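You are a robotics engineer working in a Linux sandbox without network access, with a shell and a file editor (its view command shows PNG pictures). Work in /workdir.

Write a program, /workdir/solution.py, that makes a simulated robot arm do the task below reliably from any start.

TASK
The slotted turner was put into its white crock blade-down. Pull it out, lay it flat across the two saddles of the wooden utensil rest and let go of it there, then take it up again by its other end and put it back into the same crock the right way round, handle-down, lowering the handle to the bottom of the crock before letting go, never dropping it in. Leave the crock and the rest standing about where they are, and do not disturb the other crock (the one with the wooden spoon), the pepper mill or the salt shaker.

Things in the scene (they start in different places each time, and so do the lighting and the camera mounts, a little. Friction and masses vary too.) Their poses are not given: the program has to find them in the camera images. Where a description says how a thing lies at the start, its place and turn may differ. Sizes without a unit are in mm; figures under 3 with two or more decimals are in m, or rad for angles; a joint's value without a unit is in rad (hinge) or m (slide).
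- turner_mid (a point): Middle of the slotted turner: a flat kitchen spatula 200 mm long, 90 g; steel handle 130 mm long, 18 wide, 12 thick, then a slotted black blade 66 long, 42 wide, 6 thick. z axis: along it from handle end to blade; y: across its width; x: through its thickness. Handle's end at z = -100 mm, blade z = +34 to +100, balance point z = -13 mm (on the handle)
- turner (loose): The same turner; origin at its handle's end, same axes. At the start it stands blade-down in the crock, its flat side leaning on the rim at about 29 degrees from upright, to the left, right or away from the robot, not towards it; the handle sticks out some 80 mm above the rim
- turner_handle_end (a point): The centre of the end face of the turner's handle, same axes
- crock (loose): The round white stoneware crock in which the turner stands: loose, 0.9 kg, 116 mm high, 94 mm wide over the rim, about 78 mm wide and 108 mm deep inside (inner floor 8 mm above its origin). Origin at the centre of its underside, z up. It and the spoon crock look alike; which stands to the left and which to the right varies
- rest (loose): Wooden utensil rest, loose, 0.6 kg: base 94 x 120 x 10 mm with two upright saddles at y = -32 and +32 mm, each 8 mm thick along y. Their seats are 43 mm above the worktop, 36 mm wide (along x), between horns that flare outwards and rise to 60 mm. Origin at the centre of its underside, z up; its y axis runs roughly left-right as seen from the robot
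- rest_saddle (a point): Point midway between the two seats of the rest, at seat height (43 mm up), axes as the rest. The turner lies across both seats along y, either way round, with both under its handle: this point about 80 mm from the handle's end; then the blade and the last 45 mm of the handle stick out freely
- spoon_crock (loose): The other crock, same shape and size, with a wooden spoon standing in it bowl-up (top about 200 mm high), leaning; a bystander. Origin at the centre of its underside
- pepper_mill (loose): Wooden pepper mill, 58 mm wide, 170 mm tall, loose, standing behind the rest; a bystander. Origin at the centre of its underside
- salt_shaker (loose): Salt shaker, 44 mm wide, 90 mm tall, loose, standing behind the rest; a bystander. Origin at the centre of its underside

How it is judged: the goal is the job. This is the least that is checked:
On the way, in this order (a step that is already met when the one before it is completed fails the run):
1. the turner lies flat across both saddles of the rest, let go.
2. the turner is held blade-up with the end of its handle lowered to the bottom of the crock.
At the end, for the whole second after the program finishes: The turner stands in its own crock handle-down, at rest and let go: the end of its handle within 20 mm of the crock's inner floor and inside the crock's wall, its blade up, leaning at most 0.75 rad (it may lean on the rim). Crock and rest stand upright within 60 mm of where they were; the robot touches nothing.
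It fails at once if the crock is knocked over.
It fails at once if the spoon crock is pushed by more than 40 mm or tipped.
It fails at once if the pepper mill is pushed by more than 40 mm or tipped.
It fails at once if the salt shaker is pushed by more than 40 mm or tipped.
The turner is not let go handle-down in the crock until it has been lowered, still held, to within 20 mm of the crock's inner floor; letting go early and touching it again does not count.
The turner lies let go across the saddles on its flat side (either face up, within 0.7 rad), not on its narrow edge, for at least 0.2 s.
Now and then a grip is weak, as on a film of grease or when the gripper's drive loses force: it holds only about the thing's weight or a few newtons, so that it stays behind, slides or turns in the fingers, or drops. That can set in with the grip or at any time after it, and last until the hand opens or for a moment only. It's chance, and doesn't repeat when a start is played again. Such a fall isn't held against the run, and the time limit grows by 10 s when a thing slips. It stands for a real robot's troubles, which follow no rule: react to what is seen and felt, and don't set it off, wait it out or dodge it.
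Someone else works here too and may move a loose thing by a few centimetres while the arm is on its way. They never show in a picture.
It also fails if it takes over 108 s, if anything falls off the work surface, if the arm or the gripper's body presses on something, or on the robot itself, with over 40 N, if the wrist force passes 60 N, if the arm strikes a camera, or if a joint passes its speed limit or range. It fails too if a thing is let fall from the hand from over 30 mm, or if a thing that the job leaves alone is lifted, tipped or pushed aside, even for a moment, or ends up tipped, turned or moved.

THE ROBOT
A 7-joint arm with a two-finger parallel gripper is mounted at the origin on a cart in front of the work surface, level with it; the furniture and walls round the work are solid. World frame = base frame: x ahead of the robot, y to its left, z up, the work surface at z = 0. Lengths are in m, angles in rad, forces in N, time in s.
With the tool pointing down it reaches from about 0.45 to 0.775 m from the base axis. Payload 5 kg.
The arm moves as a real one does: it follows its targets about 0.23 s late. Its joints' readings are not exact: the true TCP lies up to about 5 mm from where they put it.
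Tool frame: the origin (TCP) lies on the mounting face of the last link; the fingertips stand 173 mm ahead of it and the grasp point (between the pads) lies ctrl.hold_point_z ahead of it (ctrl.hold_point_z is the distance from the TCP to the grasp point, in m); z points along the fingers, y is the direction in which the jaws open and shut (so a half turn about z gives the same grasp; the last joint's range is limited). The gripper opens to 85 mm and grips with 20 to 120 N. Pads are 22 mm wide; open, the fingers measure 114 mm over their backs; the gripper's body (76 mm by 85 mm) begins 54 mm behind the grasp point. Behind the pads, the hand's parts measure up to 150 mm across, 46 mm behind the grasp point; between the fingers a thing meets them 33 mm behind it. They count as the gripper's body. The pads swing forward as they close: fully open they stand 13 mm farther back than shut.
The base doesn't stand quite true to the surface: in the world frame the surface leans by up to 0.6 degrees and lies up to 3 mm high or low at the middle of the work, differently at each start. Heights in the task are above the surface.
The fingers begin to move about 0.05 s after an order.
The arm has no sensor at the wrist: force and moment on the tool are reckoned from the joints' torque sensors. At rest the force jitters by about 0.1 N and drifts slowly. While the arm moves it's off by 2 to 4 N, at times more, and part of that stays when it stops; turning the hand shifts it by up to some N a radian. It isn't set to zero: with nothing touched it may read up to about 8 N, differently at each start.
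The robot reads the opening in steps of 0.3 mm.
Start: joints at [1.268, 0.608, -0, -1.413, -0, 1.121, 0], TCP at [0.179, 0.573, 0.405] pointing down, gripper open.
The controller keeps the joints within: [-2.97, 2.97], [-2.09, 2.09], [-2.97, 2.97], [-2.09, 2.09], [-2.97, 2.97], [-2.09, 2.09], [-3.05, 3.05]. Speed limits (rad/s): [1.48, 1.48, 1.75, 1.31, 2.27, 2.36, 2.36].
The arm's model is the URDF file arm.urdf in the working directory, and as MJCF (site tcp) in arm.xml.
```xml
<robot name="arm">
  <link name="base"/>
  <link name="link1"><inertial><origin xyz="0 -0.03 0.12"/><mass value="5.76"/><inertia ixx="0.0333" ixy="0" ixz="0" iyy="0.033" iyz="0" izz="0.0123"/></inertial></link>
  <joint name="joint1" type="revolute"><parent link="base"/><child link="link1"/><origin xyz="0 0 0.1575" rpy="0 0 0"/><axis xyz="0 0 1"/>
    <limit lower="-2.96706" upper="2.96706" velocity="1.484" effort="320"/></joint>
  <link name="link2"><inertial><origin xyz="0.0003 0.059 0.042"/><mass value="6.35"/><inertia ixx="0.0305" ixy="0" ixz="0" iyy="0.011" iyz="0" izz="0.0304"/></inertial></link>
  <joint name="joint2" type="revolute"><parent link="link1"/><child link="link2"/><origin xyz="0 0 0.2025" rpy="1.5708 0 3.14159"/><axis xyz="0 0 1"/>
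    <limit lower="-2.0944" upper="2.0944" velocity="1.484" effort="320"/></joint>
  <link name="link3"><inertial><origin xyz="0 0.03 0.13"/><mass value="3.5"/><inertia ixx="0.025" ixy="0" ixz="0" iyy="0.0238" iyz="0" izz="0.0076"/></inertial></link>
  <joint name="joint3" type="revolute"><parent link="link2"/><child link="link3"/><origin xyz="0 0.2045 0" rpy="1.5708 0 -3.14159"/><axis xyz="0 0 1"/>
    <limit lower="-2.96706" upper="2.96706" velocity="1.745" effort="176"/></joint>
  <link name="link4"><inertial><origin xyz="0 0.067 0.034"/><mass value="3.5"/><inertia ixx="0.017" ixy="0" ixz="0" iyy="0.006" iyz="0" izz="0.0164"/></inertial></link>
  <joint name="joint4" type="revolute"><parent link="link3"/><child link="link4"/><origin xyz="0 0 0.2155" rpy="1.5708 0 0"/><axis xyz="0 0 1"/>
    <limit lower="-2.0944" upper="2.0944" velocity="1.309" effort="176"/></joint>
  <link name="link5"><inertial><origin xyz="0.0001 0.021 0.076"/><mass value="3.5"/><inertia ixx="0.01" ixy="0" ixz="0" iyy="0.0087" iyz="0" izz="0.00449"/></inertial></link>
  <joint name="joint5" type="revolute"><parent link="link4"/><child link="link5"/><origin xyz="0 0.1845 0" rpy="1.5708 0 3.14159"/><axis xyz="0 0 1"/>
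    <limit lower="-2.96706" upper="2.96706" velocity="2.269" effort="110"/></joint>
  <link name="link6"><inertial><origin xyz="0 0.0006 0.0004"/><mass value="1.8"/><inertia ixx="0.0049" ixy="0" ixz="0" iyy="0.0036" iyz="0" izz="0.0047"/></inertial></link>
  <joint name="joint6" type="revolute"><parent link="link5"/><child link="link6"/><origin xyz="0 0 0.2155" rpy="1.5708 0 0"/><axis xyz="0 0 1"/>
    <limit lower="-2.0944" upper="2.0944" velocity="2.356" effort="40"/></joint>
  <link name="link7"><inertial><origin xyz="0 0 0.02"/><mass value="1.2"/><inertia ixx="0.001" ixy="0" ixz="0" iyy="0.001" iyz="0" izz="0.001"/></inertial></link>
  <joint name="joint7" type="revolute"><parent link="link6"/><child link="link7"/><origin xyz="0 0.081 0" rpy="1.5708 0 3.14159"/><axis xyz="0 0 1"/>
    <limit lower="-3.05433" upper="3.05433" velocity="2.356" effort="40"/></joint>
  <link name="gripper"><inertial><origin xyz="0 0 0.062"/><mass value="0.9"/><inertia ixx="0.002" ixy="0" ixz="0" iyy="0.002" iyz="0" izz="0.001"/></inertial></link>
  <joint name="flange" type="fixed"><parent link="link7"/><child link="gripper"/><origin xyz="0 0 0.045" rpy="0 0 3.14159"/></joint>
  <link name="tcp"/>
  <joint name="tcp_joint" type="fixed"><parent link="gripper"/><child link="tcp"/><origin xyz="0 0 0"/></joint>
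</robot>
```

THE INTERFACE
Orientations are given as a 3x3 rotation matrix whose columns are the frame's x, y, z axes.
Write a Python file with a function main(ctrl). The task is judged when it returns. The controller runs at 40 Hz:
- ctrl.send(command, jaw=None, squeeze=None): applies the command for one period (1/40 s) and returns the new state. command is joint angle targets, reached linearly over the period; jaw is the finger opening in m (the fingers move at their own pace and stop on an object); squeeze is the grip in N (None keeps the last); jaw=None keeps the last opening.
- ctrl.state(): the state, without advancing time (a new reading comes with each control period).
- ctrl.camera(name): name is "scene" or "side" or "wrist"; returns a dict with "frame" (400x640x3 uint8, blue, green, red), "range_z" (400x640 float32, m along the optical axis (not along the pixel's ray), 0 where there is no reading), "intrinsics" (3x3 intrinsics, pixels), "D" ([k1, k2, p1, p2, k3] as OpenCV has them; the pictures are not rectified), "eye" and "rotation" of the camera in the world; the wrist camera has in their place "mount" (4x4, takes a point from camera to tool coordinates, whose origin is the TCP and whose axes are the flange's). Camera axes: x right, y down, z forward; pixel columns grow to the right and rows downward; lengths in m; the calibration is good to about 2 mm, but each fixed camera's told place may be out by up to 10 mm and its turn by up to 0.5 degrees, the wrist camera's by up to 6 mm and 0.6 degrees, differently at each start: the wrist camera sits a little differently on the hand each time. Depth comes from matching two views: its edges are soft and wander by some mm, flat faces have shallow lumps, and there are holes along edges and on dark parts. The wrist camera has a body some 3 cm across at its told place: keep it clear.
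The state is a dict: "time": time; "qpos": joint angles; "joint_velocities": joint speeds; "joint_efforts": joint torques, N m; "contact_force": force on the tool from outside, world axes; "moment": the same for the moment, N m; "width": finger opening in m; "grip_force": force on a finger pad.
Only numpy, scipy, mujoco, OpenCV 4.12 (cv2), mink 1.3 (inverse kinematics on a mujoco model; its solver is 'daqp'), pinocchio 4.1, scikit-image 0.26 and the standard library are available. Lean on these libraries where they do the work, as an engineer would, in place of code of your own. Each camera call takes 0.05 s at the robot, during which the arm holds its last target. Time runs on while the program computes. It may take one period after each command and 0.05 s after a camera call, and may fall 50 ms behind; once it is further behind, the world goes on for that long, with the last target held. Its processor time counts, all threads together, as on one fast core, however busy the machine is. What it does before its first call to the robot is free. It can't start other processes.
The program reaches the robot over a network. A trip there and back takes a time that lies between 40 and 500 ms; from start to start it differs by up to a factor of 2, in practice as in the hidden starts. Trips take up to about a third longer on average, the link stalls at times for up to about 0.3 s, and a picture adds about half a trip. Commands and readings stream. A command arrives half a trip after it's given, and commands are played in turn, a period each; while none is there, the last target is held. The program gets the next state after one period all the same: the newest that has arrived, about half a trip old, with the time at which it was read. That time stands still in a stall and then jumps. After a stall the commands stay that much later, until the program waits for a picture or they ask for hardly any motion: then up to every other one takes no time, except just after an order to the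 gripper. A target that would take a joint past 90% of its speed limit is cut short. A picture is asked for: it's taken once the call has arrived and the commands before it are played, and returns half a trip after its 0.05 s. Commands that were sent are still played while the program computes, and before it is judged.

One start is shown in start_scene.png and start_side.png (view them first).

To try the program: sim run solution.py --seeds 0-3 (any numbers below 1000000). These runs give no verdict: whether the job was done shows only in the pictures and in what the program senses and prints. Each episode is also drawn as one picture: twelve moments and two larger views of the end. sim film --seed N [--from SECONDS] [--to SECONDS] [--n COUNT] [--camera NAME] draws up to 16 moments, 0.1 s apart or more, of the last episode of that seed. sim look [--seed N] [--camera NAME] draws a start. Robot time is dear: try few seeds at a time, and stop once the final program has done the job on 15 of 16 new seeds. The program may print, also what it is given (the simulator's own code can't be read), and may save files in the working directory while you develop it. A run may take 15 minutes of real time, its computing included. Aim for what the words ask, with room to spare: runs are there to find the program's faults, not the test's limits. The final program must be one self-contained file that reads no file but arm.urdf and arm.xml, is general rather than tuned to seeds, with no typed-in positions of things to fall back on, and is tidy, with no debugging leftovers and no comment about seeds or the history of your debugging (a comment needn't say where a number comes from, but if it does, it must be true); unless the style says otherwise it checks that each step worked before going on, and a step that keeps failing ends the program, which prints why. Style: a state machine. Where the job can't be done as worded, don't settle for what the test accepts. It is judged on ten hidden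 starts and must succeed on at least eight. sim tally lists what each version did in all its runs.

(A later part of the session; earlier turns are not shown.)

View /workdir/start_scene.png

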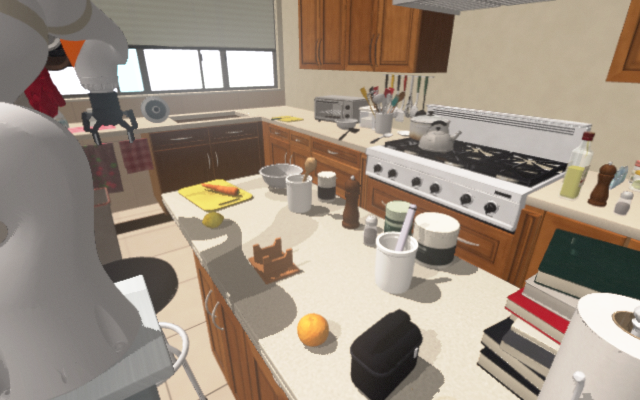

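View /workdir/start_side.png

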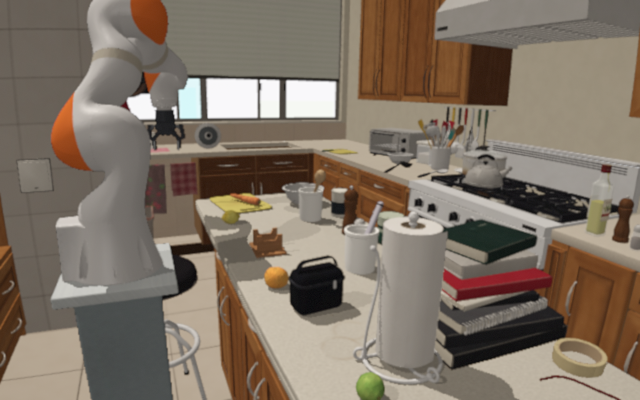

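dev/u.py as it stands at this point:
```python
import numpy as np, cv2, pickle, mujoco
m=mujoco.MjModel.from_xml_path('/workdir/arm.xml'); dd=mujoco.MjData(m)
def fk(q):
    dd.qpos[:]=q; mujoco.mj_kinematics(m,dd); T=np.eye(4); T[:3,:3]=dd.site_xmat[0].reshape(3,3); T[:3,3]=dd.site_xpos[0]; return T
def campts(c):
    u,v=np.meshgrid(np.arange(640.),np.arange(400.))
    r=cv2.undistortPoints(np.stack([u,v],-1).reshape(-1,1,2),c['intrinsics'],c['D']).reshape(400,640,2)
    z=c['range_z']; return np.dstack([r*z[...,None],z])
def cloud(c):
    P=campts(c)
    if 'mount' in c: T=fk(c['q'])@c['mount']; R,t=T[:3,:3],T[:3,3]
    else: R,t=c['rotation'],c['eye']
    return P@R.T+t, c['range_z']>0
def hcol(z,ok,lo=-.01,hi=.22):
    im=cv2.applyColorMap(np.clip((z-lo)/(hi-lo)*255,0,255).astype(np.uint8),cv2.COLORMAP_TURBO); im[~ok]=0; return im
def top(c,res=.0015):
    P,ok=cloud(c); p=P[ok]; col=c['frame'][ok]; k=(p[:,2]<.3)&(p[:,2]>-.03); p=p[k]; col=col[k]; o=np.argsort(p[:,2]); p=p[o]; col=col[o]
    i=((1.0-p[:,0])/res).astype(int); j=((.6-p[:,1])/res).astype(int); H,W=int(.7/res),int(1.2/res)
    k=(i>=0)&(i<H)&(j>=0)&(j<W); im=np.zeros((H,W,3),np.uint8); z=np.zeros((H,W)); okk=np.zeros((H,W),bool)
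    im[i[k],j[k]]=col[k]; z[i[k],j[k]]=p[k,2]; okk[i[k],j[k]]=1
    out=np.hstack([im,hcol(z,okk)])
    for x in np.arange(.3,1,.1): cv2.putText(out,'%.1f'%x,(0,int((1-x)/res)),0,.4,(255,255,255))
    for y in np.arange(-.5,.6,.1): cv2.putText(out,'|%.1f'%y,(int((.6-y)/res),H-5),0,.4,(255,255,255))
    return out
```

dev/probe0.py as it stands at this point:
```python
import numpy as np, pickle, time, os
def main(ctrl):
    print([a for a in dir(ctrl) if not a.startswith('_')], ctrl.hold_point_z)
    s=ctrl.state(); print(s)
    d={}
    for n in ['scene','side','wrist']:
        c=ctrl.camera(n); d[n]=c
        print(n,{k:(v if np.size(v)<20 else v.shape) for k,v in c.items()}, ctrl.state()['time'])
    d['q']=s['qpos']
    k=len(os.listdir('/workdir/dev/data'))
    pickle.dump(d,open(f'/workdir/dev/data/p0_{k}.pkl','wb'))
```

```bash
cd /workdir; cat > dev/probe0.py <<'E'
import pickle, os
def main(ctrl):
    d={n:ctrl.camera(n) for n in ['scene','wrist']}
    s=ctrl.state(); d['q']=s['qpos']; d['w']=s['width']
    pickle.dump(d,open('/workdir/dev/data/s_%.4f.pkl'%d['scene']['eye'][0],'wb'))
E
sim run dev/probe0.py --seeds 2-11 | grep ran; ls dev/data
cat > solution.py <<'E'
"""Turn the slotted turner round in its crock, by way of the utensil rest.

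The jaws always close across the turner's width, with the hand slanted over its upper face and
the wrist camera on the side where the turner sticks out. The camera thus sees the turner in the
hand together with the place it is going to, and every step is checked before the next begins.

States:  survey -> pick -> lay -> find -> pick -> stand -> find -> done
After a slip or a fall, `find` looks for the turner and carries on from wherever it lies.
Poses are 4x4 matrices in the base frame; lengths are in m, angles in rad, forces in N.
"""
from collections import Counter, namedtuple
from itertools import product

import cv2
import mink
import mujoco
import numpy as np
from scipy.interpolate import BPoly, make_interp_spline
from scipy.optimize import least_squares
from scipy.spatial import cKDTree
from scipy.spatial.transform import Rotation

cv2.setNumThreads(1)

# Robot
PERIOD = 1 / 40
SPEED_LIMITS = np.array([1.48, 1.48, 1.75, 1.31, 2.27, 2.36, 2.36])
FULL_OPENING, TIP_Z, PAD_SWING = 0.085, 0.173, 0.013
PAD_HALF_WIDTH, PAD_LENGTH = 0.011, 0.037
SQUEEZE = 35.0

# Things
LENGTH, HANDLE_LENGTH, BLADE_START = 0.200, 0.130, 0.134
HANDLE_WIDTH, HANDLE_THICKNESS, BLADE_WIDTH, BLADE_THICKNESS = 0.018, 0.012, 0.042, 0.006
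RIM_HEIGHT, FLOOR_HEIGHT, INNER_RADIUS = 0.116, 0.008, 0.039
SEAT_HEIGHT, SADDLE_Y = 0.043, 0.032
SADDLE_STATION = 0.082          # from the handle's end to the point midway between the seats

# Motion
STANDOFF = 0.07                 # from the last look to the grip, along the fingers
TEST_LIFT = 0.04                # the grip is checked this far above where the turner lay
CARRY_HEIGHT = 0.29             # of the grasp point: a dangling turner clears the rest
STAND_LEAN = np.radians(24)     # a little short of leaning on the rim
BUMP_FORCE, TOUCH_FORCE = 15.0, 3.0
MAX_FAILURES = 4                # per state

UP = np.array([0.0, 0.0, 1.0])


class StepFailed(Exception):
    """A step did not work; the message says why."""


# ---------------------------------------------------------------------------- geometry

def unit(v):
    return v / np.linalg.norm(v)


def angle_between(a, b):
    return np.arccos(np.clip(a @ b, -1, 1))


def heading(azimuth):
    return np.array([np.cos(azimuth), np.sin(azimuth), 0.0])


def frame(origin, z, x):
    """Pose with the given z axis and with its x axis as near as can be to `x`."""
    y = unit(np.cross(z, x))
    pose = np.eye(4)
    pose[:3] = np.column_stack([np.cross(y, z), y, z, origin])
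    return pose


def shifted(pose, offset):
    moved = pose.copy()
    moved[:3, 3] += offset
    return moved


def nudged(pose, offset=(0, 0, 0), rotvec=(0, 0, 0)):
    """The pose moved and turned in its own axes."""
    step = np.eye(4)
    step[:3, :3] = Rotation.from_rotvec(rotvec).as_matrix()
    step[:3, 3] = offset
    return pose @ step


def to_world(pose, points):
    return points @ pose[:3, :3].T + pose[:3, 3]


def to_local(pose, points):
    return (points - pose[:3, 3]) @ pose[:3, :3]


def along(turner, station):
    """The point on the turner's axis at this distance from the handle's end."""
    return turner[:3, 3] + station * turner[:3, 2]


def thinned(points, cell):
    """One point for each cube of the given size."""
    keys = np.floor(points / cell).astype(np.int64) @ np.array([1 << 40, 1 << 20, 1])
    return points[np.unique(keys, return_index=True)[1]]


# Signed distances from points, given in a thing's own frame, to its surface.

def box_distance(p, centre, half, rounding=0.0):
    q = np.abs(p - centre) - half + rounding
    return np.linalg.norm(np.maximum(q, 0), axis=-1) + np.minimum(q.max(-1), 0) - rounding


def turner_distance(p):
    handle = box_distance(p, (0, 0, HANDLE_LENGTH / 2),
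                          np.array([HANDLE_THICKNESS, HANDLE_WIDTH, HANDLE_LENGTH]) / 2, 0.004)
    blade = box_distance(p, (0, 0, (BLADE_START + LENGTH) / 2),
                         np.array([BLADE_THICKNESS, BLADE_WIDTH, LENGTH - BLADE_START]) / 2)
    return np.minimum(handle, blade)


def crock_distance(p):
    r, z = np.hypot(p[..., 0], p[..., 1]), p[..., 2]
    wall = box_distance(np.stack([r - 0.02 * z, z], -1), (0.0415, 0), (0.003, RIM_HEIGHT))
    floor = box_distance(np.stack([r, z], -1), (0, -0.05), (0.044, 0.05 + FLOOR_HEIGHT))
    return np.minimum(wall, floor)


def rest_distance(p):
    x, y, z = np.abs(p[..., 0]), np.abs(p[..., 1]), p[..., 2]
    base = box_distance(p, (0, 0, -0.05), (0.047, 0.060, 0.060))
    plate = box_distance(np.stack([x, y, z], -1), (0, SADDLE_Y, 0), (0.037, 0.004, 0.060))
    notch = np.maximum(SEAT_HEIGHT - z, 0.92 * (x - 0.018) - 0.38 * (z - SEAT_HEIGHT))
    return np.minimum(base, np.maximum(plate, -notch))


def tip_z(opening):
    """Distance from the TCP to the fingertips, which draw back as the hand opens."""
    return TIP_Z - PAD_SWING * (opening / FULL_OPENING) ** 3


# ---------------------------------------------------------------------------- the arm

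class Arm:
    """Kinematics, and the streaming of joint paths. A path is an array of joint vectors."""

    def __init__(self, ctrl):
        self.ctrl = ctrl
        self.model = mujoco.MjModel.from_xml_path("arm.xml")
        self.config = mink.Configuration(self.model)
        self.tool_task = mink.FrameTask("tcp", "site", 1.0, 0.3, lm_damping=0.5)
        self.elbow_task = mink.PostureTask(self.model, cost=[0, 0, 0.002, 0, 0, 0, 0])
        self.elbow_task.set_target(np.zeros(7))
        self.limits = [mink.ConfigurationLimit(self.model, min_distance_from_limits=0.06)]
        self.grasp_point = np.array([0.0, 0.0, ctrl.hold_point_z])
        self.q = np.array(ctrl.state()["qpos"])
        self.opening = FULL_OPENING

    @property
    def state(self):
        return self.ctrl.state()

    @property
    def tool(self):
        return self.fk(self.q)

    def fk(self, q):
        self.config.update(q)
        return self.config.get_transform_frame_to_world("tcp", "site").as_matrix()

    def ik(self, pose, seed):
        """Joints for a tool pose, near the seed; None if it is out of reach."""
        self.config.update(seed)
        self.tool_task.set_target(mink.SE3.from_matrix(pose))
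        for _ in range(30):
            step = mink.solve_ik(self.config, [self.tool_task, self.elbow_task], 1.0, "daqp",
                                 damping=1e-7, limits=self.limits)
            self.config.integrate_inplace(step / max(1.0, np.abs(step).max() / 0.4), 1.0)
            if np.abs(step).max() < 5e-4:
                break
        error = self.tool_task.compute_error(self.config)
        reached = np.linalg.norm(error[:3]) < 5e-4 and np.linalg.norm(error[3:]) < 5e-3
        return self.config.q if reached else None

    def reach(self, pose):
        """The elbow-up joints for a tool pose that are quickest to get to, or None."""
        azimuth = np.arctan2(pose[1, 3], pose[0, 3])
        twist = (azimuth - np.arctan2(pose[1, 0], pose[0, 0]) + np.pi) % (2 * np.pi) - np.pi
        twists = [twist] if abs(twist) < 2.6 else [twist, -twist]
        found = [self.ik(pose, np.array([azimuth, 0.6, 0, -1.5, 0, 1.0, np.clip(t, -2.9, 2.9)]))
                 for t in twists]
        return min((q for q in found if q is not None), key=self.travel_time, default=None)

    def travel_time(self, q):
        return np.max(np.abs(q - self.q) / SPEED_LIMITS)

    def line(self, goal, start=None):
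        """Path that takes the grasp point straight to a tool pose, or None."""
        path = [self.q if start is None else start]
        first = nudged(self.fk(path[0]), self.grasp_point)
        offset = to_local(first, to_world(goal, self.grasp_point))
        turn = Rotation.from_matrix(first[:3, :3].T @ goal[:3, :3]).as_rotvec()
        count = 2 + int(max(np.linalg.norm(offset) / 0.025, np.linalg.norm(turn) / 0.12))
        for share in np.linspace(0, 1, count + 1)[1:]:
            pose = nudged(nudged(first, share * offset, share * turn), -self.grasp_point)
            q = self.ik(pose, path[-1])
            if q is None or np.abs(q - path[-1]).max() > 0.5:
                return None
            path.append(q)
        return np.array(path)

    def arc(self, goal, lift):
        """Smooth path to the goal joints, drawn upwards by `lift` on the way, or None."""
        corners = [self.q, goal]
        if lift:
            corners[1:1] = [self.ik(shifted(self.fk(q), lift * UP), q) for q in corners]
            if any(q is None for q in corners):
                return None
        return BPoly(np.array(corners)[:, None], [0, 1])(np.linspace(0, 1, 17))

    def spheres(self, q, opening):
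        """The tool pose, and the centres and radii of spheres that cover hand and forearm."""
        tool = self.fk(q)
        half, tip = opening / 2, tip_z(opening)
        hand = [(x, side * (half + 0.004), tip - back, 0.004) for x, side, back
                in product((-0.008, 0, 0.008), (-1, 1), (0.004, 0.015, 0.026))]
        hand += [(0, side * (half + 0.007), tip - back, 0.010)
                 for side, back in product((-1, 1), (0.022, 0.038))]
        hand += [(0, y, 0.100, 0.022) for y in (-0.053, -0.028, 0, 0.028, 0.053)]
        hand += [(0, 0, 0.060, 0.048), (0, 0, 0.015, 0.050), (0.064, -0.010, 0.030, 0.025),
                 (0, 0, -0.045, 0.058), (0, 0, -0.126, 0.090)]
        hand = np.array(hand)
        elbow, wrist = (self.config.data.body(name).xpos for name in ("link4", "link6"))
        forearm = np.linspace(wrist, elbow, 6)[1:]
        return (tool, np.vstack([to_world(tool, hand[:, :3]), forearm]),
                np.r_[hand[:, 3], np.full(len(forearm), 0.085)])

    def send(self, q):
        self.q = np.array(q)
        return self.ctrl.send(self.q, jaw=self.opening, squeeze=SQUEEZE)

    def settle(self, tolerance=0.003):
        """Hold the target until the readings show that the arm has got there."""
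        for _ in range(120):
            if np.abs(self.send(self.q)["qpos"] - self.q).max() < tolerance:
                return

    def hold(self, seconds):
        """Hold the target for this long by the robot's clock; the states read meanwhile."""
        states = [self.send(self.q)]
        while states[-1]["time"] < states[0]["time"] + seconds:
            states.append(self.send(self.q))
        return states

    def follow(self, path, speed=0.35, guarded=False):
        """Play a path, easing in and out. If guarded, back off and fail on a bump."""
        points = np.array([to_world(self.fk(q), self.grasp_point) for q in path])
        length = np.linalg.norm(np.diff(points, axis=0), axis=1).sum()
        joint_time = (np.abs(np.diff(path, axis=0)) / SPEED_LIMITS).max() * (len(path) - 1)
        steps = int(max(length / speed, 2.3 * joint_time, 0.35) / PERIOD)
        shares = (1 - np.cos(np.linspace(0, np.pi, steps + 1))) / 2
        targets = make_interp_spline(np.linspace(0, 1, len(path)), path, k=2)(shares)
        unloaded = np.array(self.state["contact_force"])
        for i in range(steps + (120 if guarded else 0)):
            state = self.send(targets[min(i + 1, steps)])
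            if guarded and np.linalg.norm(state["contact_force"] - unloaded) > BUMP_FORCE:
                for q in targets[min(i, steps)::-2]:
                    self.send(q)
                self.settle()
                raise StepFailed("bumped into something")
            if i >= steps and np.abs(state["qpos"] - self.q).max() < 0.003:
                return

    def move_straight(self, goal, speed=0.12, guarded=False):
        path = self.line(goal)
        if path is None:
            raise StepFailed("no straight way to the next pose")
        self.follow(path, speed, guarded)

    def touch_down(self, depth, speed=0.007):
        """Creep down by up to `depth` and stop at first contact; whether contact was felt."""
        start, end = self.q, self.ik(shifted(self.tool, -depth * UP), self.q)
        if end is None:
            raise StepFailed("cannot reach any lower")
        unloaded = np.mean([s["contact_force"][2] for s in self.hold(0.15)])
        steps = int(depth / speed / PERIOD) + 1
        for i in range(steps + 24):
            state = self.send(start + min(1, (i + 1) / steps) * (end - start))
            if state["contact_force"][2] - unloaded > TOUCH_FORCE:
                self.send(state["qpos"])
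                self.hold(0.4)
                return True
        return False

    def close(self):
        """Shut the jaws and wait until they have come to a stop."""
        before, self.opening = self.state["width"], 0.0
        for _ in range(16):
            widths = [s["width"] for s in self.hold(0.15)]
            if widths[0] < before - 0.002 and np.ptp(widths) < 0.0005:
                return

    def open(self, opening):
        self.opening = opening
        for _ in range(100):
            if self.send(self.q)["width"] > opening - 0.003:
                return
        raise StepFailed("the jaws do not open")


# ---------------------------------------------------------------------------- pictures

class View:
    """One picture as a cloud of points, with their heights above the worktop."""

    rays = {}

    def __init__(self, name, picture, pose):
        self.pose, self.depth, self.colour = pose, picture["range_z"], picture["frame"]
        self.intrinsics, self.k1 = picture["intrinsics"], picture["D"][0]
        if name not in self.rays:
            pixels = np.indices(self.depth.shape, np.float32)[::-1].reshape(2, -1).T
            flat = cv2.undistortPoints(pixels[:, None].copy(), self.intrinsics, picture["D"])
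            self.rays[name] = np.c_[flat[:, 0], np.ones(len(flat), np.float32)]
        window = np.ones((3, 3), np.uint8)
        spread = cv2.morphologyEx(self.depth, cv2.MORPH_GRADIENT, window)
        smooth = (self.depth > 0) & (self.depth < 1.6) & (spread < 0.03 * self.depth)
        self.pixels = np.flatnonzero(smooth)
        self.points = to_world(pose, self.rays[name][self.pixels]
                               * self.depth.ravel()[self.pixels, None])
        self.plane = self._fit_worktop()
        self.heights = self.points[:, 2] - self.worktop(self.points)

    def _fit_worktop(self):
        sample = self.points[::23]
        sample = sample[(np.abs(sample[:, 2]) < 0.025) & (np.hypot(*sample[:, :2].T) < 0.9)]
        if len(sample) < 100:
            return np.zeros(3)
        design = np.c_[sample[:, :2], np.ones(len(sample))]
        plane = np.array([0, 0, np.median(sample[:, 2])])
        for band in (0.008, 0.005, 0.003, 0.002, 0.002):
            near = np.abs(design @ plane - sample[:, 2]) < band
            plane = np.linalg.lstsq(design[near], sample[near, 2], rcond=None)[0]
        return plane

    def worktop(self, points):
        return points[..., :2] @ self.plane[:2] + self.plane[2]

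    def keep(self, mask):
        self.pixels, self.points, self.heights = (
            a[mask] for a in (self.pixels, self.points, self.heights))

    def grey(self):
        """Which points have next to no colour, as the turner's steel and black."""
        b, g, r = self.colour.reshape(-1, 3)[self.pixels].T
        bright, dim = np.maximum(np.maximum(b, g), r), np.minimum(np.minimum(b, g), r)
        return bright - dim < 0.3 * bright + 10

    def seen_beyond(self, points, depth=None):
        """How far behind each point the camera saw a surface; NaN where it has no reading."""
        depth = self.depth if depth is None else depth
        local = to_local(self.pose, points)
        flat = local[..., :2] / np.maximum(local[..., 2:], 1e-3)
        flat = np.clip(flat, -1.5, 1.5)
        flat *= 1 + self.k1 * (flat ** 2).sum(-1, keepdims=True)
        pixel = np.rint(flat * np.diag(self.intrinsics)[:2] + self.intrinsics[:2, 2]).astype(int)
        inside = np.clip(pixel, 0, np.array(depth.shape[::-1]) - 1)
        reading = depth[inside[..., 1], inside[..., 0]]
        valid = (pixel == inside).all(-1) & (reading > 0) & (local[..., 2] > 0)
        return np.where(valid, reading - local[..., 2], np.nan)


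def calibrated_mount(picture, opening):
    """The wrist camera's mount, shifted so that the open pads appear where they really are."""
    x, y, z = View("wrist", picture, picture["mount"]).points.T
    pad_back = tip_z(opening) - PAD_LENGTH
    pads = (z > pad_back + 0.008) & (z < pad_back + 0.028) & (np.abs(x) < 0.025)
    if min((pads & (y > 0)).sum(), (pads & (y < 0)).sum()) < 200:
        raise StepFailed("the wrist camera does not see the fingers")
    dx = PAD_HALF_WIDTH - np.percentile(x[pads], 88)
    inner = pads & (np.abs(x + dx - 0.002) < 0.006)
    dy = -(np.percentile(y[inner & (y > 0)], 25) + np.percentile(y[inner & (y < 0)], 75)) / 2
    ledge = ((np.abs(np.abs(y + dy) - opening / 2 - 0.0035) < 0.002)
             & (np.abs(x + dx - 0.007) < 0.002) & (np.abs(z - pad_back) < 0.008))
    dz = pad_back - np.median(z[ledge]) if ledge.sum() > 20 else 0.0
    return shifted(picture["mount"], np.clip([dx, dy, dz], -0.008, 0.008))


class Shape:
    """Finds a thing of known shape that stands upright on the worktop.

    The points are binned into level slices, and each slice is correlated with the thing's
    section at that height; the best match is then refined by least squares.
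    """

    CELL, SLICE = 0.004, 0.010

    def __init__(self, distance, radius, height, yaws):
        self.distance, self.radius, self.height, self.yaws = distance, radius, height, yaws
        half = round(radius / self.CELL)
        across = np.arange(-half, half + 1) * self.CELL
        levels = np.arange(0, height + 0.02, self.SLICE)
        grid = np.stack(np.meshgrid(across, across, levels, indexing="ij"), -1)
        self.kernels = []
        for yaw in yaws:
            d = distance(to_local(frame(np.zeros(3), UP, heading(yaw)), grid))
            kernel = np.where(np.abs(d) < 0.0055, 1.0, np.where(d < 0.025, -1.0, 0.0))
            kernel[..., 0] = np.where(d[..., 0] < -0.003, -0.5, 0.0)
            kernel[..., 1] *= 0.3
            self.kernels.append(np.ascontiguousarray(kernel.transpose(2, 0, 1), np.float32))

    def search(self, points, centre, span, count=1):
        """Best (score, x, y, yaw) matches within `span` of `centre`; points are x, y, height."""
        size = 2 * round((span + self.radius) / self.CELL) + 1
        corner = np.r_[np.asarray(centre) - size // 2 * self.CELL, 0]
        cells = np.rint((points - corner) / (self.CELL, self.CELL, self.SLICE)).astype(int)
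        slices = np.zeros((len(self.kernels[0]), size, size), np.float32)
        i, j, k = cells[((cells >= 0) & (cells < (size, size, len(slices)))).all(1)].T
        slices[k, i, j] = 1
        scores = np.array([sum(cv2.matchTemplate(s, section, cv2.TM_CCORR)
                               for s, section in zip(slices, kernel)) for kernel in self.kernels])
        matches = []
        for _ in range(count):
            turn, i, j = np.unravel_index(scores.argmax(), scores.shape)
            xy = centre + (np.array([i, j]) - scores.shape[1] // 2) * self.CELL
            matches.append((scores[turn, i, j], *xy, self.yaws[turn]))
            scores[:, max(i - 20, 0):i + 21, max(j - 20, 0):j + 21] = -np.inf
        return matches

    def refine(self, points, guess):
        """Least-squares x, y and yaw."""
        def gaps(place, cloud):
            return self.distance(to_local(frame((*place[:2], 0), UP, heading(place[2])), cloud))

        points = thinned(points, 0.003)
        points = points[(np.abs(gaps(guess, points)) < 0.008) & (points[:, 2] > 0.013)]
        return least_squares(lambda p: np.r_[gaps(p, points), 1e-3 * (p - guess)], guess,
                             loss="cauchy", f_scale=0.0015, x_scale=(1, 1, 20), max_nfev=15).x


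CROCK = Shape(crock_distance, 0.068, RIM_HEIGHT, [0.0])
REST = Shape(rest_distance, 0.088, 0.060, np.linspace(-0.7, 0.7, 11))
CROCK_MIN_SCORE, REST_MIN_SCORE = 150, 150


class TurnerFinder:
    """Finds the turner among the points that nothing else accounts for.

    Each patch of points suggests an axis. The picture is mapped onto the turner's plane through
    that axis (matter, empty or unseen) and compared with the turner's outline, either way round.
    """

    CELL, REACH, HALF_WIDTH = 0.002, 0.23, 0.036

    def __init__(self):
        z, y = np.meshgrid(np.arange(-5, 106) * self.CELL, np.arange(-15, 16) * self.CELL,
                           indexing="ij")
        gap = turner_distance(np.stack([0 * z, y, z], -1))
        slots = (np.abs(z - 0.168) < 0.02) & (np.abs(y) < 0.016)
        outline = np.where(gap < -0.0005, 1.0, np.where((gap > 0.0015) & (gap < 0.009), -1.0, 0))
        self.outline = np.where(slots, 0, outline).astype(np.float32)
        self.rng = np.random.default_rng(0)

    def find(self, view, free, across=None):
        """The turner's pose or None. `across` is the direction of its width, if known."""
        mask = np.zeros(view.depth.size, np.uint8)
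        mask[view.pixels[free]] = 1
        labels = cv2.connectedComponents(mask.reshape(view.depth.shape))[1].ravel()
        labels, points = labels[view.pixels[free]], view.points[free]
        sizes = np.bincount(labels, minlength=1)
        best_score, best = 0.25, None
        for label in np.argsort(-sizes)[:6]:
            line = self.fit_line(points[labels == label]) if sizes[label] > 150 else None
            if line is None:
                continue
            centre, axis = line
            near = points[np.linalg.norm(np.cross(points - centre, axis), axis=1) < 0.045]
            normal = UP if across is None else np.cross(across, axis)
            poses = []
            for roll in (0, -0.8, 0.8, 1.57) if across is None else (0,):
                pose = nudged(frame(centre, axis, normal), rotvec=(0, 0, roll))
                facing = np.sign(to_local(pose, view.pose[:3, 3])[0])
                poses.append(self.match(view, near, nudged(pose, (-0.005 * facing, 0, 0))))
            score, _, pose = max(poses, key=lambda match: match[0])
            if score > 0.6 * best_score:
                score, agreement, pose = self.match(view, near, self.refine(near, pose, across))
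                if score > best_score and agreement > 0.65:
                    best_score, best = score, pose
        return best

    def fit_line(self, points, cell=0.003, radius=0.010):
        """Centre and direction of the longest bar among the points, or None."""
        points = thinned(points, cell)
        a, b = points[self.rng.integers(len(points), size=(2, 80))]
        spans = np.linalg.norm(b - a, axis=1)
        if spans.max() < 0.035:
            return None
        sample = points[::1 + len(points) // 400]
        axes = (b - a) / np.maximum(spans, 1e-6)[:, None]
        off = np.linalg.norm(np.cross(sample - a[:, None], axes[:, None]), axis=-1)
        best = np.argmax((off < radius).sum(1) * (spans > 0.025))
        centre, axis = a[best], axes[best]
        for _ in range(3):
            bar = points[np.linalg.norm(np.cross(points - centre, axis), axis=1) < 1.2 * radius]
            centre = bar.mean(0)
            axis = np.linalg.svd(bar - centre, full_matrices=False)[2][0]
        return centre, axis

    def match(self, view, points, pose):
        """Slide the outline in the pose's plane: (share seen and right, agreement, pose)."""
        rows, columns = round(self.REACH / self.CELL), round(self.HALF_WIDTH / self.CELL)
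        z, y = np.mgrid[-rows:rows + 1, -columns:columns + 1] * self.CELL
        empty = view.seen_beyond(to_world(pose, np.stack([0 * z, y, z], -1))) > 0.003
        evidence = -empty.astype(np.float32)
        local = to_local(pose, points)
        level = local[:, 0] * np.sign(to_local(pose, view.pose[:3, 3])[0])
        cells = np.rint(local[(level > -0.002) & (level < 0.011), :0:-1] / self.CELL).astype(int)
        cells += (rows, columns)
        evidence[tuple(cells[((cells >= 0) & (cells < evidence.shape)).all(1)].T)] = 1
        matches = []
        for way in (1, -1):
            seen = np.ascontiguousarray(evidence[::way, ::way])
            scores = cv2.matchTemplate(seen, self.outline, cv2.TM_CCORR)
            i, j = np.unravel_index(scores.argmax(), scores.shape)
            window = seen[i:i + self.outline.shape[0], j:j + self.outline.shape[1]]
            turned = nudged(pose, rotvec=(0 if way > 0 else np.pi, 0, 0))
            offset = np.array([0, j + 15 - columns, i + 5 - rows]) * self.CELL
            matches.append((scores[i, j] / np.abs(self.outline).sum(),
                            scores[i, j] / max(np.abs(window * self.outline).sum(), 1),
                            nudged(turned, offset)))
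        return max(matches, key=lambda match: match[0])

    @staticmethod
    def refine(points, pose, across):
        """Least-squares pose, but for the slide along the axis. Its origin is the middle."""
        points = thinned(points[np.abs(turner_distance(to_local(pose, points))) < 0.006], 0.002)
        middle = nudged(pose, (0, 0, LENGTH / 2))
        roll_weight = 0.01 if across is None else 1.0

        def moved(p):
            return nudged(middle, (p[0], p[1], 0), p[2:])

        def gaps(p):
            local = to_local(moved(p), points) + (0, 0, LENGTH / 2)
            return np.r_[turner_distance(local), 1e-3 * p[:4], roll_weight * p[4]]

        return moved(least_squares(gaps, np.zeros(5), loss="soft_l1", f_scale=0.0005,
                                   x_scale=(1, 1, 10, 10, 50), max_nfev=12).x)


class World:
    """What is known of the scene, brought up to date with every picture."""

    def __init__(self, arm):
        self.arm, self.finder = arm, TurnerFinder()
        self.mount = None
        self.crock = self.rest = None
        self.turner = None              # its pose, while it lies somewhere
        self.in_hand = None             # its pose in the tool frame, while it is held
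        self.clutter = np.empty((0, 3))
        self.clutter_tree = None
        self.plane = np.zeros(3)

    def scene_view(self):
        picture = self.arm.ctrl.camera("scene")
        view = View("scene", picture, frame(picture["eye"], *picture["rotation"].T[[2, 0]]))
        distance = np.hypot(*view.points[:, :2].T)
        view.keep((distance > 0.3) & (distance < 1.05) & (view.heights > -0.02))
        return view

    def wrist_view(self):
        """A picture from the settled arm, less the hand itself, and the tool's pose in it."""
        self.arm.settle()
        picture = self.arm.ctrl.camera("wrist")
        tool, opening = self.arm.fk(self.arm.state["qpos"]), self.arm.state["width"]
        view = View("wrist", picture, tool @ self.mount)
        x, y, z = to_local(tool, view.points).T
        fingers = (z < tip_z(opening) + 0.012) & (np.abs(y) > opening / 2 - 0.0015) & (x < 0.015)
        view.keep(~fingers & (z > 0.13) & (view.heights > -0.02))
        return view, tool

    def survey(self):
        """Place the rest and the clutter roughly; the likely crocks, the turner's first."""
        self.mount = calibrated_mount(self.arm.ctrl.camera("wrist"), self.arm.state["width"])
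        view = self.scene_view()
        _, centres, radii = self.arm.spheres(self.arm.q, FULL_OPENING)
        gaps, nearest = cKDTree(centres).query(view.points, distance_upper_bound=0.15)
        view.keep(gaps > np.r_[radii, 0][nearest] + 0.05)
        view.points[:, 2], view.plane = view.heights, np.zeros(3)
        ahead = view.points[(view.points[:, 0] > 0) & (np.hypot(*view.points[:, :2].T) < 0.85)]
        centre = np.median(ahead[:, :2], axis=0)
        _, x, y, yaw = REST.search(ahead, centre, 0.4)[0]
        self.rest = frame((x, y, 0), UP, heading(yaw))
        crocks = [frame((x, y, 0), UP, heading(0))
                  for _, x, y, _ in CROCK.search(ahead, (x, y), 0.45, count=3)]
        self.note_clutter(view)
        coloured = view.points[~view.grey() & (view.heights > RIM_HEIGHT + 0.015)]

        def wood_above(crock):
            return (np.hypot(*to_local(crock, coloured)[:, :2].T) < 0.09).sum()

        return sorted(crocks[:2], key=wood_above) + crocks[2:]

    def look(self):
        """Update the crock, the rest and the clutter; the turner's pose if it is in view."""
        view, tool = self.wrist_view()
        self.plane = view.plane
        points = np.c_[view.points[::2, :2], view.heights[::2]]
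        if self.in_hand is not None:
            points = points[turner_distance(to_local(tool @ self.in_hand, view.points[::2])) > 0.008]
        self.crock, self.crock_seen = self.track(CROCK, CROCK_MIN_SCORE, self.crock, view, points)
        self.rest, self.rest_seen = self.track(REST, REST_MIN_SCORE, self.rest, view, points)

        view.keep(view.heights > 0.004)
        view.keep(self.gap_to_fixtures(view.points) > 0.004)
        if self.in_hand is None:
            turner = self.turner = self.finder.find(view, view.grey())
        else:
            local = to_local(tool, view.points)
            near = ((np.abs(local[:, 1]) < 0.035)
                    & (np.linalg.norm(local - self.arm.grasp_point, axis=1) < LENGTH))
            turner = self.finder.find(view, near & view.grey(), across=tool[:3, 1])
            view.keep(~near)
        self.note_clutter(view, turner)
        return turner

    @staticmethod
    def track(shape, min_score, pose, view, points):
        """A thing's pose, looked for near the last one, and whether it was seen."""
        if pose is None:
            return None, False
        span = 0.07
        points = points[(np.abs(points[:, :2] - pose[:2, 3]) < span + shape.radius).all(1)]
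        if (points[:, 2] > 0.02).sum() < 300:
            return pose, False
        score, *guess = shape.search(points, pose[:2, 3], span)[0]
        if score < min_score:
            return pose, False
        x, y, yaw = shape.refine(points, np.array(guess))
        return frame((x, y, view.worktop(np.array([x, y]))), UP, heading(yaw)), True

    def gap_to_fixtures(self, points):
        """Distance from each point to the nearer of crock and rest, up to 50 mm."""
        gaps = np.full(len(points), 0.05)
        for pose, distance in ((self.crock, crock_distance), (self.rest, rest_distance)):
            if pose is not None:
                local = to_local(pose, points)
                near = (np.hypot(local[:, 0], local[:, 1]) < 0.13) & (local[:, 2] < 0.17)
                gaps[near] = np.minimum(gaps[near], distance(local[near]))
        return gaps

    def note_clutter(self, view, turner=None):
        """Add the view's points to the obstacles, and forget those it sees right through."""
        nearest = cv2.erode(view.depth, np.ones((5, 5), np.uint8))
        remembered = self.clutter[~(view.seen_beyond(self.clutter, nearest) > 0.012)]
        points = thinned(np.vstack([view.points[view.heights > 0.008][::2], remembered]), 0.008)
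        points = points[self.gap_to_fixtures(points) > 0.02]
        if turner is not None:
            points = points[turner_distance(to_local(turner, points)) > 0.025]
        neighbours = cKDTree(points).query(points, k=4, distance_upper_bound=0.016)[0][:, -1]
        self.clutter = points[np.isfinite(neighbours)]
        self.clutter_tree = cKDTree(self.clutter)

    def turner_from_afar(self):
        """Direction in which the held turner sticks out, by the scene camera; or None."""
        view = self.scene_view()
        local = to_local(nudged(self.arm.tool, self.arm.grasp_point), view.points)
        distance = np.linalg.norm(local, axis=1)
        near = ((np.abs(local[:, 1]) < 0.035) & (local[:, 2] > 0.03) & (distance < LENGTH)
                & (view.heights > 0.02) & (self.gap_to_fixtures(view.points) > 0.025))
        line = self.finder.fit_line(local[near]) if near.sum() > 20 else None
        if line is None:
            return None
        centre, axis = line
        return unit(axis * np.sign(axis @ centre) * (1, 0, 1))

    def clearance(self, path, opening, in_hand=None, avoid_turner=False):
        """Least room along a path: (to the clutter, to the worktop and the things handled)."""
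        centres, radii = [], []
        for q in path:
            tool, more, sizes = self.arm.spheres(q, opening)
            centres.append(more)
            radii.append(sizes)
            if in_hand is not None:
                stations = np.linspace(0.005, LENGTH - 0.015, 13)
                centres.append(along(tool @ in_hand, stations[:, None]))
                radii.append(np.where(stations < HANDLE_LENGTH, HANDLE_WIDTH, BLADE_WIDTH) / 2)
        centres, radii = np.vstack(centres), np.concatenate(radii)
        clutter = self.clutter_tree.query(centres, distance_upper_bound=0.16)[0] - radii
        gaps = [centres[:, 2] - centres[:, :2] @ self.plane[:2] - self.plane[2]]
        for pose, distance in ((self.crock, crock_distance), (self.rest, rest_distance),
                               (self.turner if avoid_turner else None, turner_distance)):
            if pose is not None:
                gaps.append(distance(to_local(pose, centres)) - 0.003)
        return clutter.min(), (np.min(gaps, axis=0) - radii).min()

    def lies_on_rest(self):
        """Whether the turner lies flat with both seats under its handle."""
        turner = np.linalg.inv(self.rest) @ self.turner
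        if abs(turner[1, 2]) < 0.9 or abs(turner[2, 0]) < 0.85:
            return False
        stations = (np.array([-SADDLE_Y, SADDLE_Y]) - turner[1, 3]) / turner[1, 2]
        seats = along(turner, stations[:, None]) - (0, 0, SEAT_HEIGHT + HANDLE_THICKNESS / 2)
        return bool((np.abs(seats[:, [0, 2]]) < (0.014, 0.0045)).all()
                    and stations.min() > 0.02 and stations.max() < HANDLE_LENGTH)

    def end_in_crock(self, turner):
        """Which end of the turner is down in the crock ("handle", "blade" or None), how high."""
        for name, station in (("handle", 0), ("blade", LENGTH)):
            x, y, z = to_local(self.crock, along(turner, station))
            if np.hypot(x, y) < INNER_RADIUS + 0.006 and z < RIM_HEIGHT - 0.02:
                return name, z - FLOOR_HEIGHT
        return None, None


# ---------------------------------------------------------------------------- the job

class Grip(namedtuple("Grip", "station slant bite")):
    """A way to hold the turner: where along it, at what angle between the fingers and its
    length, and how far the fingertips reach past its axis."""

    @property
    def on_blade(self):
        return self.station > BLADE_START

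    @property
    def width(self):
        return BLADE_WIDTH if self.on_blade else HANDLE_WIDTH

    @property
    def opening(self):
        return self.width + 0.036

    @property
    def lead(self):
        """+1 if the blade points away from the hand, -1 if the handle does."""
        return -1 if self.on_blade else 1

    def in_hand(self):
        """The turner's pose in the tool frame."""
        axis = self.lead * np.array([np.sin(self.slant), 0, np.cos(self.slant)])
        origin = (tip_z(self.width) - self.bite) * UP - self.station * axis
        return frame(origin, axis, np.cross((0, 1, 0), axis))


# In order of preference. The shallow ones are for a turner that lies on the worktop.
BLADE_GRIPS = [Grip(0.167, np.radians(slant), 0.014) for slant in (45, 55, 65, 80)]
HANDLE_GRIPS = ([Grip(0.017, np.radians(slant), 0.013) for slant in (50, 60, 70, 40, 85)]
                + [Grip(station, np.pi / 2, bite) for bite in (0.013, 0.0045)
                   for station in (SADDLE_STATION, 0.020)])


def tool_for(turner, in_hand):
    """The tool pose that gives the turner this pose, with the face up that keeps the hand high."""
    to_tool = np.linalg.inv(in_hand)
    return min((nudged(turner, rotvec=(0, 0, roll)) @ to_tool for roll in (0, np.pi)),
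               key=lambda tool: tool[2, 2])


class Job:
    """The state machine. Each state is a method that returns the name of the next one."""

    def __init__(self, ctrl):
        self.arm = Arm(ctrl)
        self.world = World(self.arm)
        self.grip = None
        self.slipped = False        # the turner has moved in the present grip
        self.laid = False           # it has been seen lying on the rest, let go
        self.lowered = False        # it was let go handle-down on the crock's floor

    def run(self):
        state, failures = "survey", Counter()
        while state != "done":
            self.say(state)
            try:
                state = getattr(self, state)()
            except StepFailed as reason:
                failures[state] += 1
                self.say(f"{state} failed: {reason}")
                if failures[state] >= MAX_FAILURES:
                    self.say(f"giving up: {state} keeps failing")
                    return
                if state != "survey" and self.world.in_hand is None:
                    state = "find"
        self.say("done: the turner stands handle-down in its crock")

    def say(self, text):
        print(f"{self.arm.state['time']:6.1f} s  {text}")

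    # ------------------------------------------------------------------------ states

    def survey(self):
        """Find the rest, the obstacles, and the crock in which the turner stands."""
        world = self.world
        world.crock = None
        crocks = world.survey()
        middle = np.mean([pose[:3, 3] for pose in (world.rest, *crocks[:2])], axis=0)
        self.look_down_at(middle + 0.03 * unit(middle), 0.56)
        if not world.rest_seen:
            raise StepFailed("the rest is not where the scene camera suggested")
        for world.crock in crocks:
            self.look_down_at(world.crock[:3, 3] + RIM_HEIGHT * UP, 0.46)
            if world.crock_seen and world.turner is not None:
                if world.end_in_crock(world.turner)[0]:
                    return "pick"
        raise StepFailed("found no crock with the turner in it")

    def find(self):
        """See where the turner is now that the hand is empty, and what remains to be done."""
        world = self.world
        last_seen = world.turner
        if world.look() is None:
            crock, rest = world.crock[:3, 3], world.rest[:3, 3]
            places = [(crock + rest) / 2, crock + RIM_HEIGHT * UP, rest, 1.5 * rest - 0.5 * crock]
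            if last_seen is not None:
                places.insert(0, along(last_seen, LENGTH / 2))
            if not any(self.look_down_at(place, 0.46) is not None for place in places):
                raise StepFailed("the turner is nowhere to be seen")
        self.laid = self.laid or world.lies_on_rest()
        end, height = world.end_in_crock(world.turner)
        if self.laid and self.lowered and end == "handle" and height < 0.015:
            return "done"
        self.lowered = False
        return "pick"

    def pick(self):
        """Grip the turner, lift it a little to see that the grip holds, then lift it clear."""
        arm, world = self.arm, self.world
        self.grip, grasp = self.approach()
        arm.move_straight(grasp, 0.08, guarded=True)
        arm.close()
        if abs(arm.state["width"] - self.grip.width) > 0.004:
            self.let_go()
            raise StepFailed("the jaws did not close across the turner's width")
        if arm.state["grip_force"] < SQUEEZE / 2:
            self.let_go()
            raise StepFailed("the grip is weak")
        way_out = self.way_out(world.turner, grasp)
        world.in_hand, self.slipped = self.grip.in_hand(), False
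        arm.move_straight(shifted(grasp, TEST_LIFT * unit(way_out)), 0.08)
        self.check_grip()
        if self.slipped:
            arm.move_straight(shifted(grasp, 0.004 * UP), 0.04)
            self.let_go()
            raise StepFailed("the turner slipped in the fingers")
        arm.move_straight(shifted(grasp, way_out), 0.2)
        return "stand" if self.laid and self.grip.on_blade else "lay"

    def lay(self):
        """Lay the turner across the saddles and let go."""
        arm, world = self.arm, self.world
        way, goal = self.plan_lay(world.in_hand)
        if way is None:
            raise StepFailed("no room to lay the turner on the rest")
        height = to_world(goal, arm.grasp_point)[2]
        self.travel(shifted(goal, (CARRY_HEIGHT - 0.03 - height) * UP))
        self.check_grip()
        if self.slipped and self.grip.station != SADDLE_STATION:
            self.say("the turner turned in the fingers: back into the crock for a new grip")
            return "stand"
        for _ in range(3):
            goal = tool_for(self.lying_pose(way), world.in_hand)
            arm.move_straight(shifted(goal, TEST_LIFT * UP), 0.2)
            seen_from, held = world.rest, world.in_hand
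            self.check_grip()
            if world.rest_seen and np.linalg.norm((world.rest - seen_from)[:3, 3]) < 0.012:
                break
        else:
            raise StepFailed("the rest is not seen in one place twice running")
        droop = angle_between(held[:3, 2], world.in_hand[:3, 2])
        if droop > 0.6:
            arm.move_straight(shifted(arm.tool, (CARRY_HEIGHT - height - TEST_LIFT) * UP))
            return "stand"
        # A turner that droops a little already leans on the rest and levels as the hand sinks.
        goal = tool_for(self.lying_pose(way), held if droop > 0.1 else world.in_hand)
        arm.move_straight(shifted(goal, 0.005 * UP), 0.05, guarded=droop <= 0.1)
        arm.touch_down(0.009)
        self.let_go()
        return "find"

    def stand(self):
        """Lower the turner's free end to the floor of the crock and let go."""
        arm, world = self.arm, self.world
        for _ in range(4):
            side, hover = self.plan_stand()
            self.travel(hover)
            self.check_grip()
            end = to_local(world.crock, self.free_end())
            if np.hypot(end[0], end[1]) < 0.012 and end[2] > RIM_HEIGHT:
                break
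        else:
            raise StepFailed("cannot bring the turner's end over the crock")
        margin = 0.04 if self.slipped else 0.012
        arm.move_straight(tool_for(self.standing_pose(side, margin), world.in_hand), 0.08, True)
        self.check_grip()
        height = to_local(world.crock, self.free_end())[2] - FLOOR_HEIGHT - 0.003
        if not self.slipped:
            arm.move_straight(tool_for(self.standing_pose(side, 0.005), world.in_hand), 0.03, True)
            height = 0.005
        felt = arm.touch_down(max(height, 0) + 0.006, 0.012 if self.slipped else 0.007)
        self.check_grip()
        end, height = world.end_in_crock(arm.tool @ world.in_hand)
        if end is None or height > (0.015 if felt else 0.008):
            arm.move_straight(hover, 0.08)
            raise StepFailed("the turner's end did not get to the floor of the crock")
        self.lowered = end == "handle"
        self.let_go()
        return "find"

    # ------------------------------------------------------------------------ steps

    def look_down_at(self, target, height):
        """Look at a point from above; the turner's pose if it is in view."""
        outward = unit(target * (1, 1, 0))
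        view_offset = 0.14 * (height - target[2]) - self.world.mount[0, 3]
        distance = np.clip(target @ outward + view_offset, 0.42, 0.70)
        self.arm.opening = FULL_OPENING
        self.travel(frame(distance * outward + height * UP, -UP, outward))
        return self.world.look()

    def travel(self, pose):
        """Go to a tool pose by the lowest arc that keeps well clear of everything."""
        arm, world = self.arm, self.world
        goal = arm.reach(pose)
        if goal is None:
            raise StepFailed("the next pose is out of reach")
        opening = max(arm.opening, arm.state["width"])

        def room(path):
            clutter, things = world.clearance(path, opening, world.in_hand, world.in_hand is None)
            return min(clutter - 0.01, things)

        wanted = min(0.03, 0.9 * room([arm.q, goal]))
        best_room, best = -np.inf, None
        for lift in (0, 0.06, 0.12, 0.2):
            path = arm.arc(goal, lift)
            if path is not None and (found := room(path[1:])) > best_room:
                best_room, best = found, path
            if best_room >= wanted:
                break
        if best_room < 0:
            raise StepFailed("no free way to the next pose")
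        arm.follow(best)

    def approach(self):
        """Stand off from the turner until a look from there confirms the grip and tool pose."""
        arm, world = self.arm, self.world
        for _ in range(4):
            grip, grasp = self.plan_grip()
            arm.opening = grip.opening
            self.travel(nudged(grasp, (0, 0, -STANDOFF)))
            expected = world.turner
            if world.look() is None:
                world.turner = expected
                raise StepFailed("lost sight of the turner")
            update = tool_for(world.turner, grip.in_hand())
            if (np.linalg.norm(to_world(update - grasp, arm.grasp_point)) < 0.015
                    and self.room_for(grip, update, arm.q) > 0):
                return grip, update
        raise StepFailed("the turner is not seen in one place twice running")

    def check_grip(self):
        """Look at the turner in the hand, and note whether it has slipped."""
        arm, world = self.arm, self.world
        turner = world.look()
        if arm.state["width"] < BLADE_THICKNESS / 2:
            world.turner, world.in_hand = None, None
            arm.open(self.grip.opening)
            raise StepFailed("the turner fell out of the fingers")
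        before = world.in_hand
        if turner is not None:
            world.in_hand = np.linalg.inv(arm.tool) @ turner
        else:
            # Swung round behind the fingers, it is hidden from the wrist camera.
            direction = world.turner_from_afar()
            if direction is None:
                direction = to_local(arm.tool, arm.tool[:3, 3] - UP)
            slant = np.arctan2(direction[0], direction[2])
            world.in_hand = self.grip._replace(slant=slant).in_hand()
        turn = angle_between(before[:3, 2], world.in_hand[:3, 2])
        slide = abs(to_local(world.in_hand, arm.grasp_point)[2]
                    - to_local(before, arm.grasp_point)[2])
        if turner is None or turn > 0.12 or slide > 0.008:
            self.slipped = True
            self.say(f"slip: turned {np.degrees(turn):.0f} degrees, slid {1000 * slide:.0f} mm")

    def let_go(self):
        arm, world = self.arm, self.world
        arm.open(self.grip.opening)
        if world.in_hand is not None:
            world.turner, world.in_hand = arm.tool @ world.in_hand, None
        arm.move_straight(nudged(arm.tool, (0, 0, -STANDOFF - 0.02)), 0.15)

    def free_end(self):
        return along(self.arm.tool @ self.world.in_hand, 0 if self.grip.on_blade else LENGTH)

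    # ------------------------------------------------------------------------ plans

    def room_for(self, grip, tool, q=None):
        """Room, up to 40 mm, for the open hand at a tool pose and on its way to or from it."""
        q = self.arm.reach(nudged(tool, (0, 0, -STANDOFF))) if q is None else q
        path = None if q is None else self.arm.line(tool, q)
        if path is None:
            return -1.0
        clutter, things = self.world.clearance(path, grip.opening)
        return min(clutter - 0.005, 0.04) if things > -0.002 else -1.0

    def plan_grip(self):
        """The best grip and its tool pose: by the blade once the turner has lain on the rest."""
        world = self.world
        blade_up = world.end_in_crock(world.turner)[0] == "handle"
        blade_free = along(world.turner, LENGTH)[2] > 0.025
        groups = [BLADE_GRIPS] if blade_up else [HANDLE_GRIPS]
        if self.laid and blade_free and not world.end_in_crock(world.turner)[0]:
            groups.insert(0, BLADE_GRIPS)
        for grips in groups:
            best_room, best = 0.0, None
            for grip in grips:
                grasp = tool_for(world.turner, grip.in_hand())
                room = self.room_for(grip, grasp) if grasp[2, 2] < -0.4 else -1.0
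                if room > best_room and (self.laid and grip.on_blade
                                         or self.plan_lay(grip.in_hand(), grip)[0]):
                    best_room, best = room + 0.005, (grip, grasp)
                if best_room > 0.03:
                    break
            if best:
                return best
        raise StepFailed("no room to grip the turner")

    def way_out(self, turner, grasp):
        """The move that takes the turner clear: straight up, or out through the crock's mouth."""
        rise = CARRY_HEIGHT - to_world(grasp, self.arm.grasp_point)[2]
        end, _ = self.world.end_in_crock(turner)
        if end is None:
            return rise * UP
        mouth = self.world.crock[:3, 3] + (RIM_HEIGHT + 0.035) * UP
        return mouth - along(turner, 0 if end == "handle" else LENGTH)

    def lying_pose(self, way):
        rest = self.world.rest
        axis = way * rest[:3, 1]
        saddle = rest[:3, 3] + (SEAT_HEIGHT + HANDLE_THICKNESS / 2) * UP
        return frame(saddle - SADDLE_STATION * axis, axis, UP)

    def plan_lay(self, in_hand, grip=None):
        """Which way round to lay the turner and the tool pose for it, or (None, None)."""
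        best_cost, best = np.inf, (None, None)
        for way in (1, -1):
            turner = self.lying_pose(way)
            tool = tool_for(turner, in_hand)
            room = self.room_for(grip or self.grip, tool)
            if room > 0:
                cost = self.arm.travel_time(self.arm.reach(nudged(tool, (0, 0, -STANDOFF)))) - 60 * room
                if cost < best_cost:
                    best_cost, best = cost, (way, tool)
        return best

    def standing_pose(self, side, height, lean=STAND_LEAN):
        """The turner's pose leaning towards `side`, its free end this high above the floor."""
        inside = np.clip(1 - height / (RIM_HEIGHT - FLOOR_HEIGHT + 0.02), 0, 1)
        end = self.world.crock[:3, 3] - 0.021 * inside * side + (FLOOR_HEIGHT + 0.002 + height) * UP
        down = -np.sin(lean) * side - np.cos(lean) * UP
        if self.grip.on_blade:
            return frame(end, -down, side)
        return frame(end - LENGTH * down, down, side)

    def plan_stand(self):
        """The side to lean the turner to, and the tool pose that holds it over the crock.

        A turner that has slipped may hang loose, so it is brought in upright."""
        arm, world = self.arm, self.world
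        hover_height = RIM_HEIGHT - FLOOR_HEIGHT + (0.02 if self.slipped else 0.03)
        options = []
        for azimuth in np.arange(0, 2 * np.pi, np.pi / 6):
            side = heading(azimuth)
            over = self.standing_pose(side, hover_height, 0 if self.slipped else STAND_LEAN)
            final = tool_for(self.standing_pose(side, 0), world.in_hand)
            hovers = (nudged(over, rotvec=(0, 0, roll)) @ np.linalg.inv(world.in_hand)
                      for roll in (0, np.pi))
            hover = max(hovers, key=lambda pose: pose[:3, 1] @ final[:3, 1])
            q = arm.reach(hover)
            if q is not None:
                options.append((arm.travel_time(q), azimuth, hover, final, q))
        best_room, best = 0.0, None
        for _, azimuth, hover, final, q in sorted(options, key=lambda option: option[:2]):
            room = min(self.room_for(self.grip, final, q), self.room_for(self.grip, final))
            if room > best_room:
                best_room, best = room + 0.005, (heading(azimuth), hover)
            if best_room > 0.04:
                break
        if best is None:
            raise StepFailed("no room to stand the turner in the crock")
        return best


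def main(ctrl):
    Job(ctrl).run()
E
cat > dev/t_scene.py <<'E'
import sys,glob,time,os; os.chdir('/workdir'); sys.path[:0]=['/workdir','/workdir/dev']
from u import *
import solution as S
np.set_printoptions(precision=3,suppress=True,linewidth=150)
class C:
    hold_point_z=.1547
    def __init__(s,d): s.d=d
    def state(s): return dict(qpos=s.d['q'],width=s.d.get('w',.0854),time=0)
    def camera(s,n): return s.d[n]
o=S.Shape.search
def se(self,p,c,sp,count=1):
    r=o(self,p,c,sp,4); print('  ',np.array(r).round(3).tolist()); return r[:count]
S.Shape.search=se
ims=[]
for f in sorted(glob.glob('dev/data/s_*')+['dev/data/p0_0.pkl']):
    d=pickle.load(open(f,'rb')); S.View.rays.clear(); w=S.World(S.Arm(C(d))); t=time.process_time(); cr=w.survey()
    print(f,round(time.process_time()-t,2),(w.mount-d['wrist']['mount'])[:3,3]*1000,[c[:2,3] for c in cr],len(w.clutter))
    im=top(d['scene'],.002)[:,:600].copy(); im=cv2.dilate(im,np.ones((2,2),np.uint8))
    for i,p in enumerate(cr+[w.rest]): cv2.putText(im,'012R'[i],(int((.6-p[1,3])/.002)-6,int((1-p[0,3])/.002)+6),0,.6,(0,255,0),2)
    ims.append(im)
while len(ims)%3: ims.append(0*im)
cv2.imwrite('dev/t.png',np.vstack([np.hstack(ims[i:i+3]) for i in range(0,len(ims),3)]))
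E
python dev/t_scene.py
```

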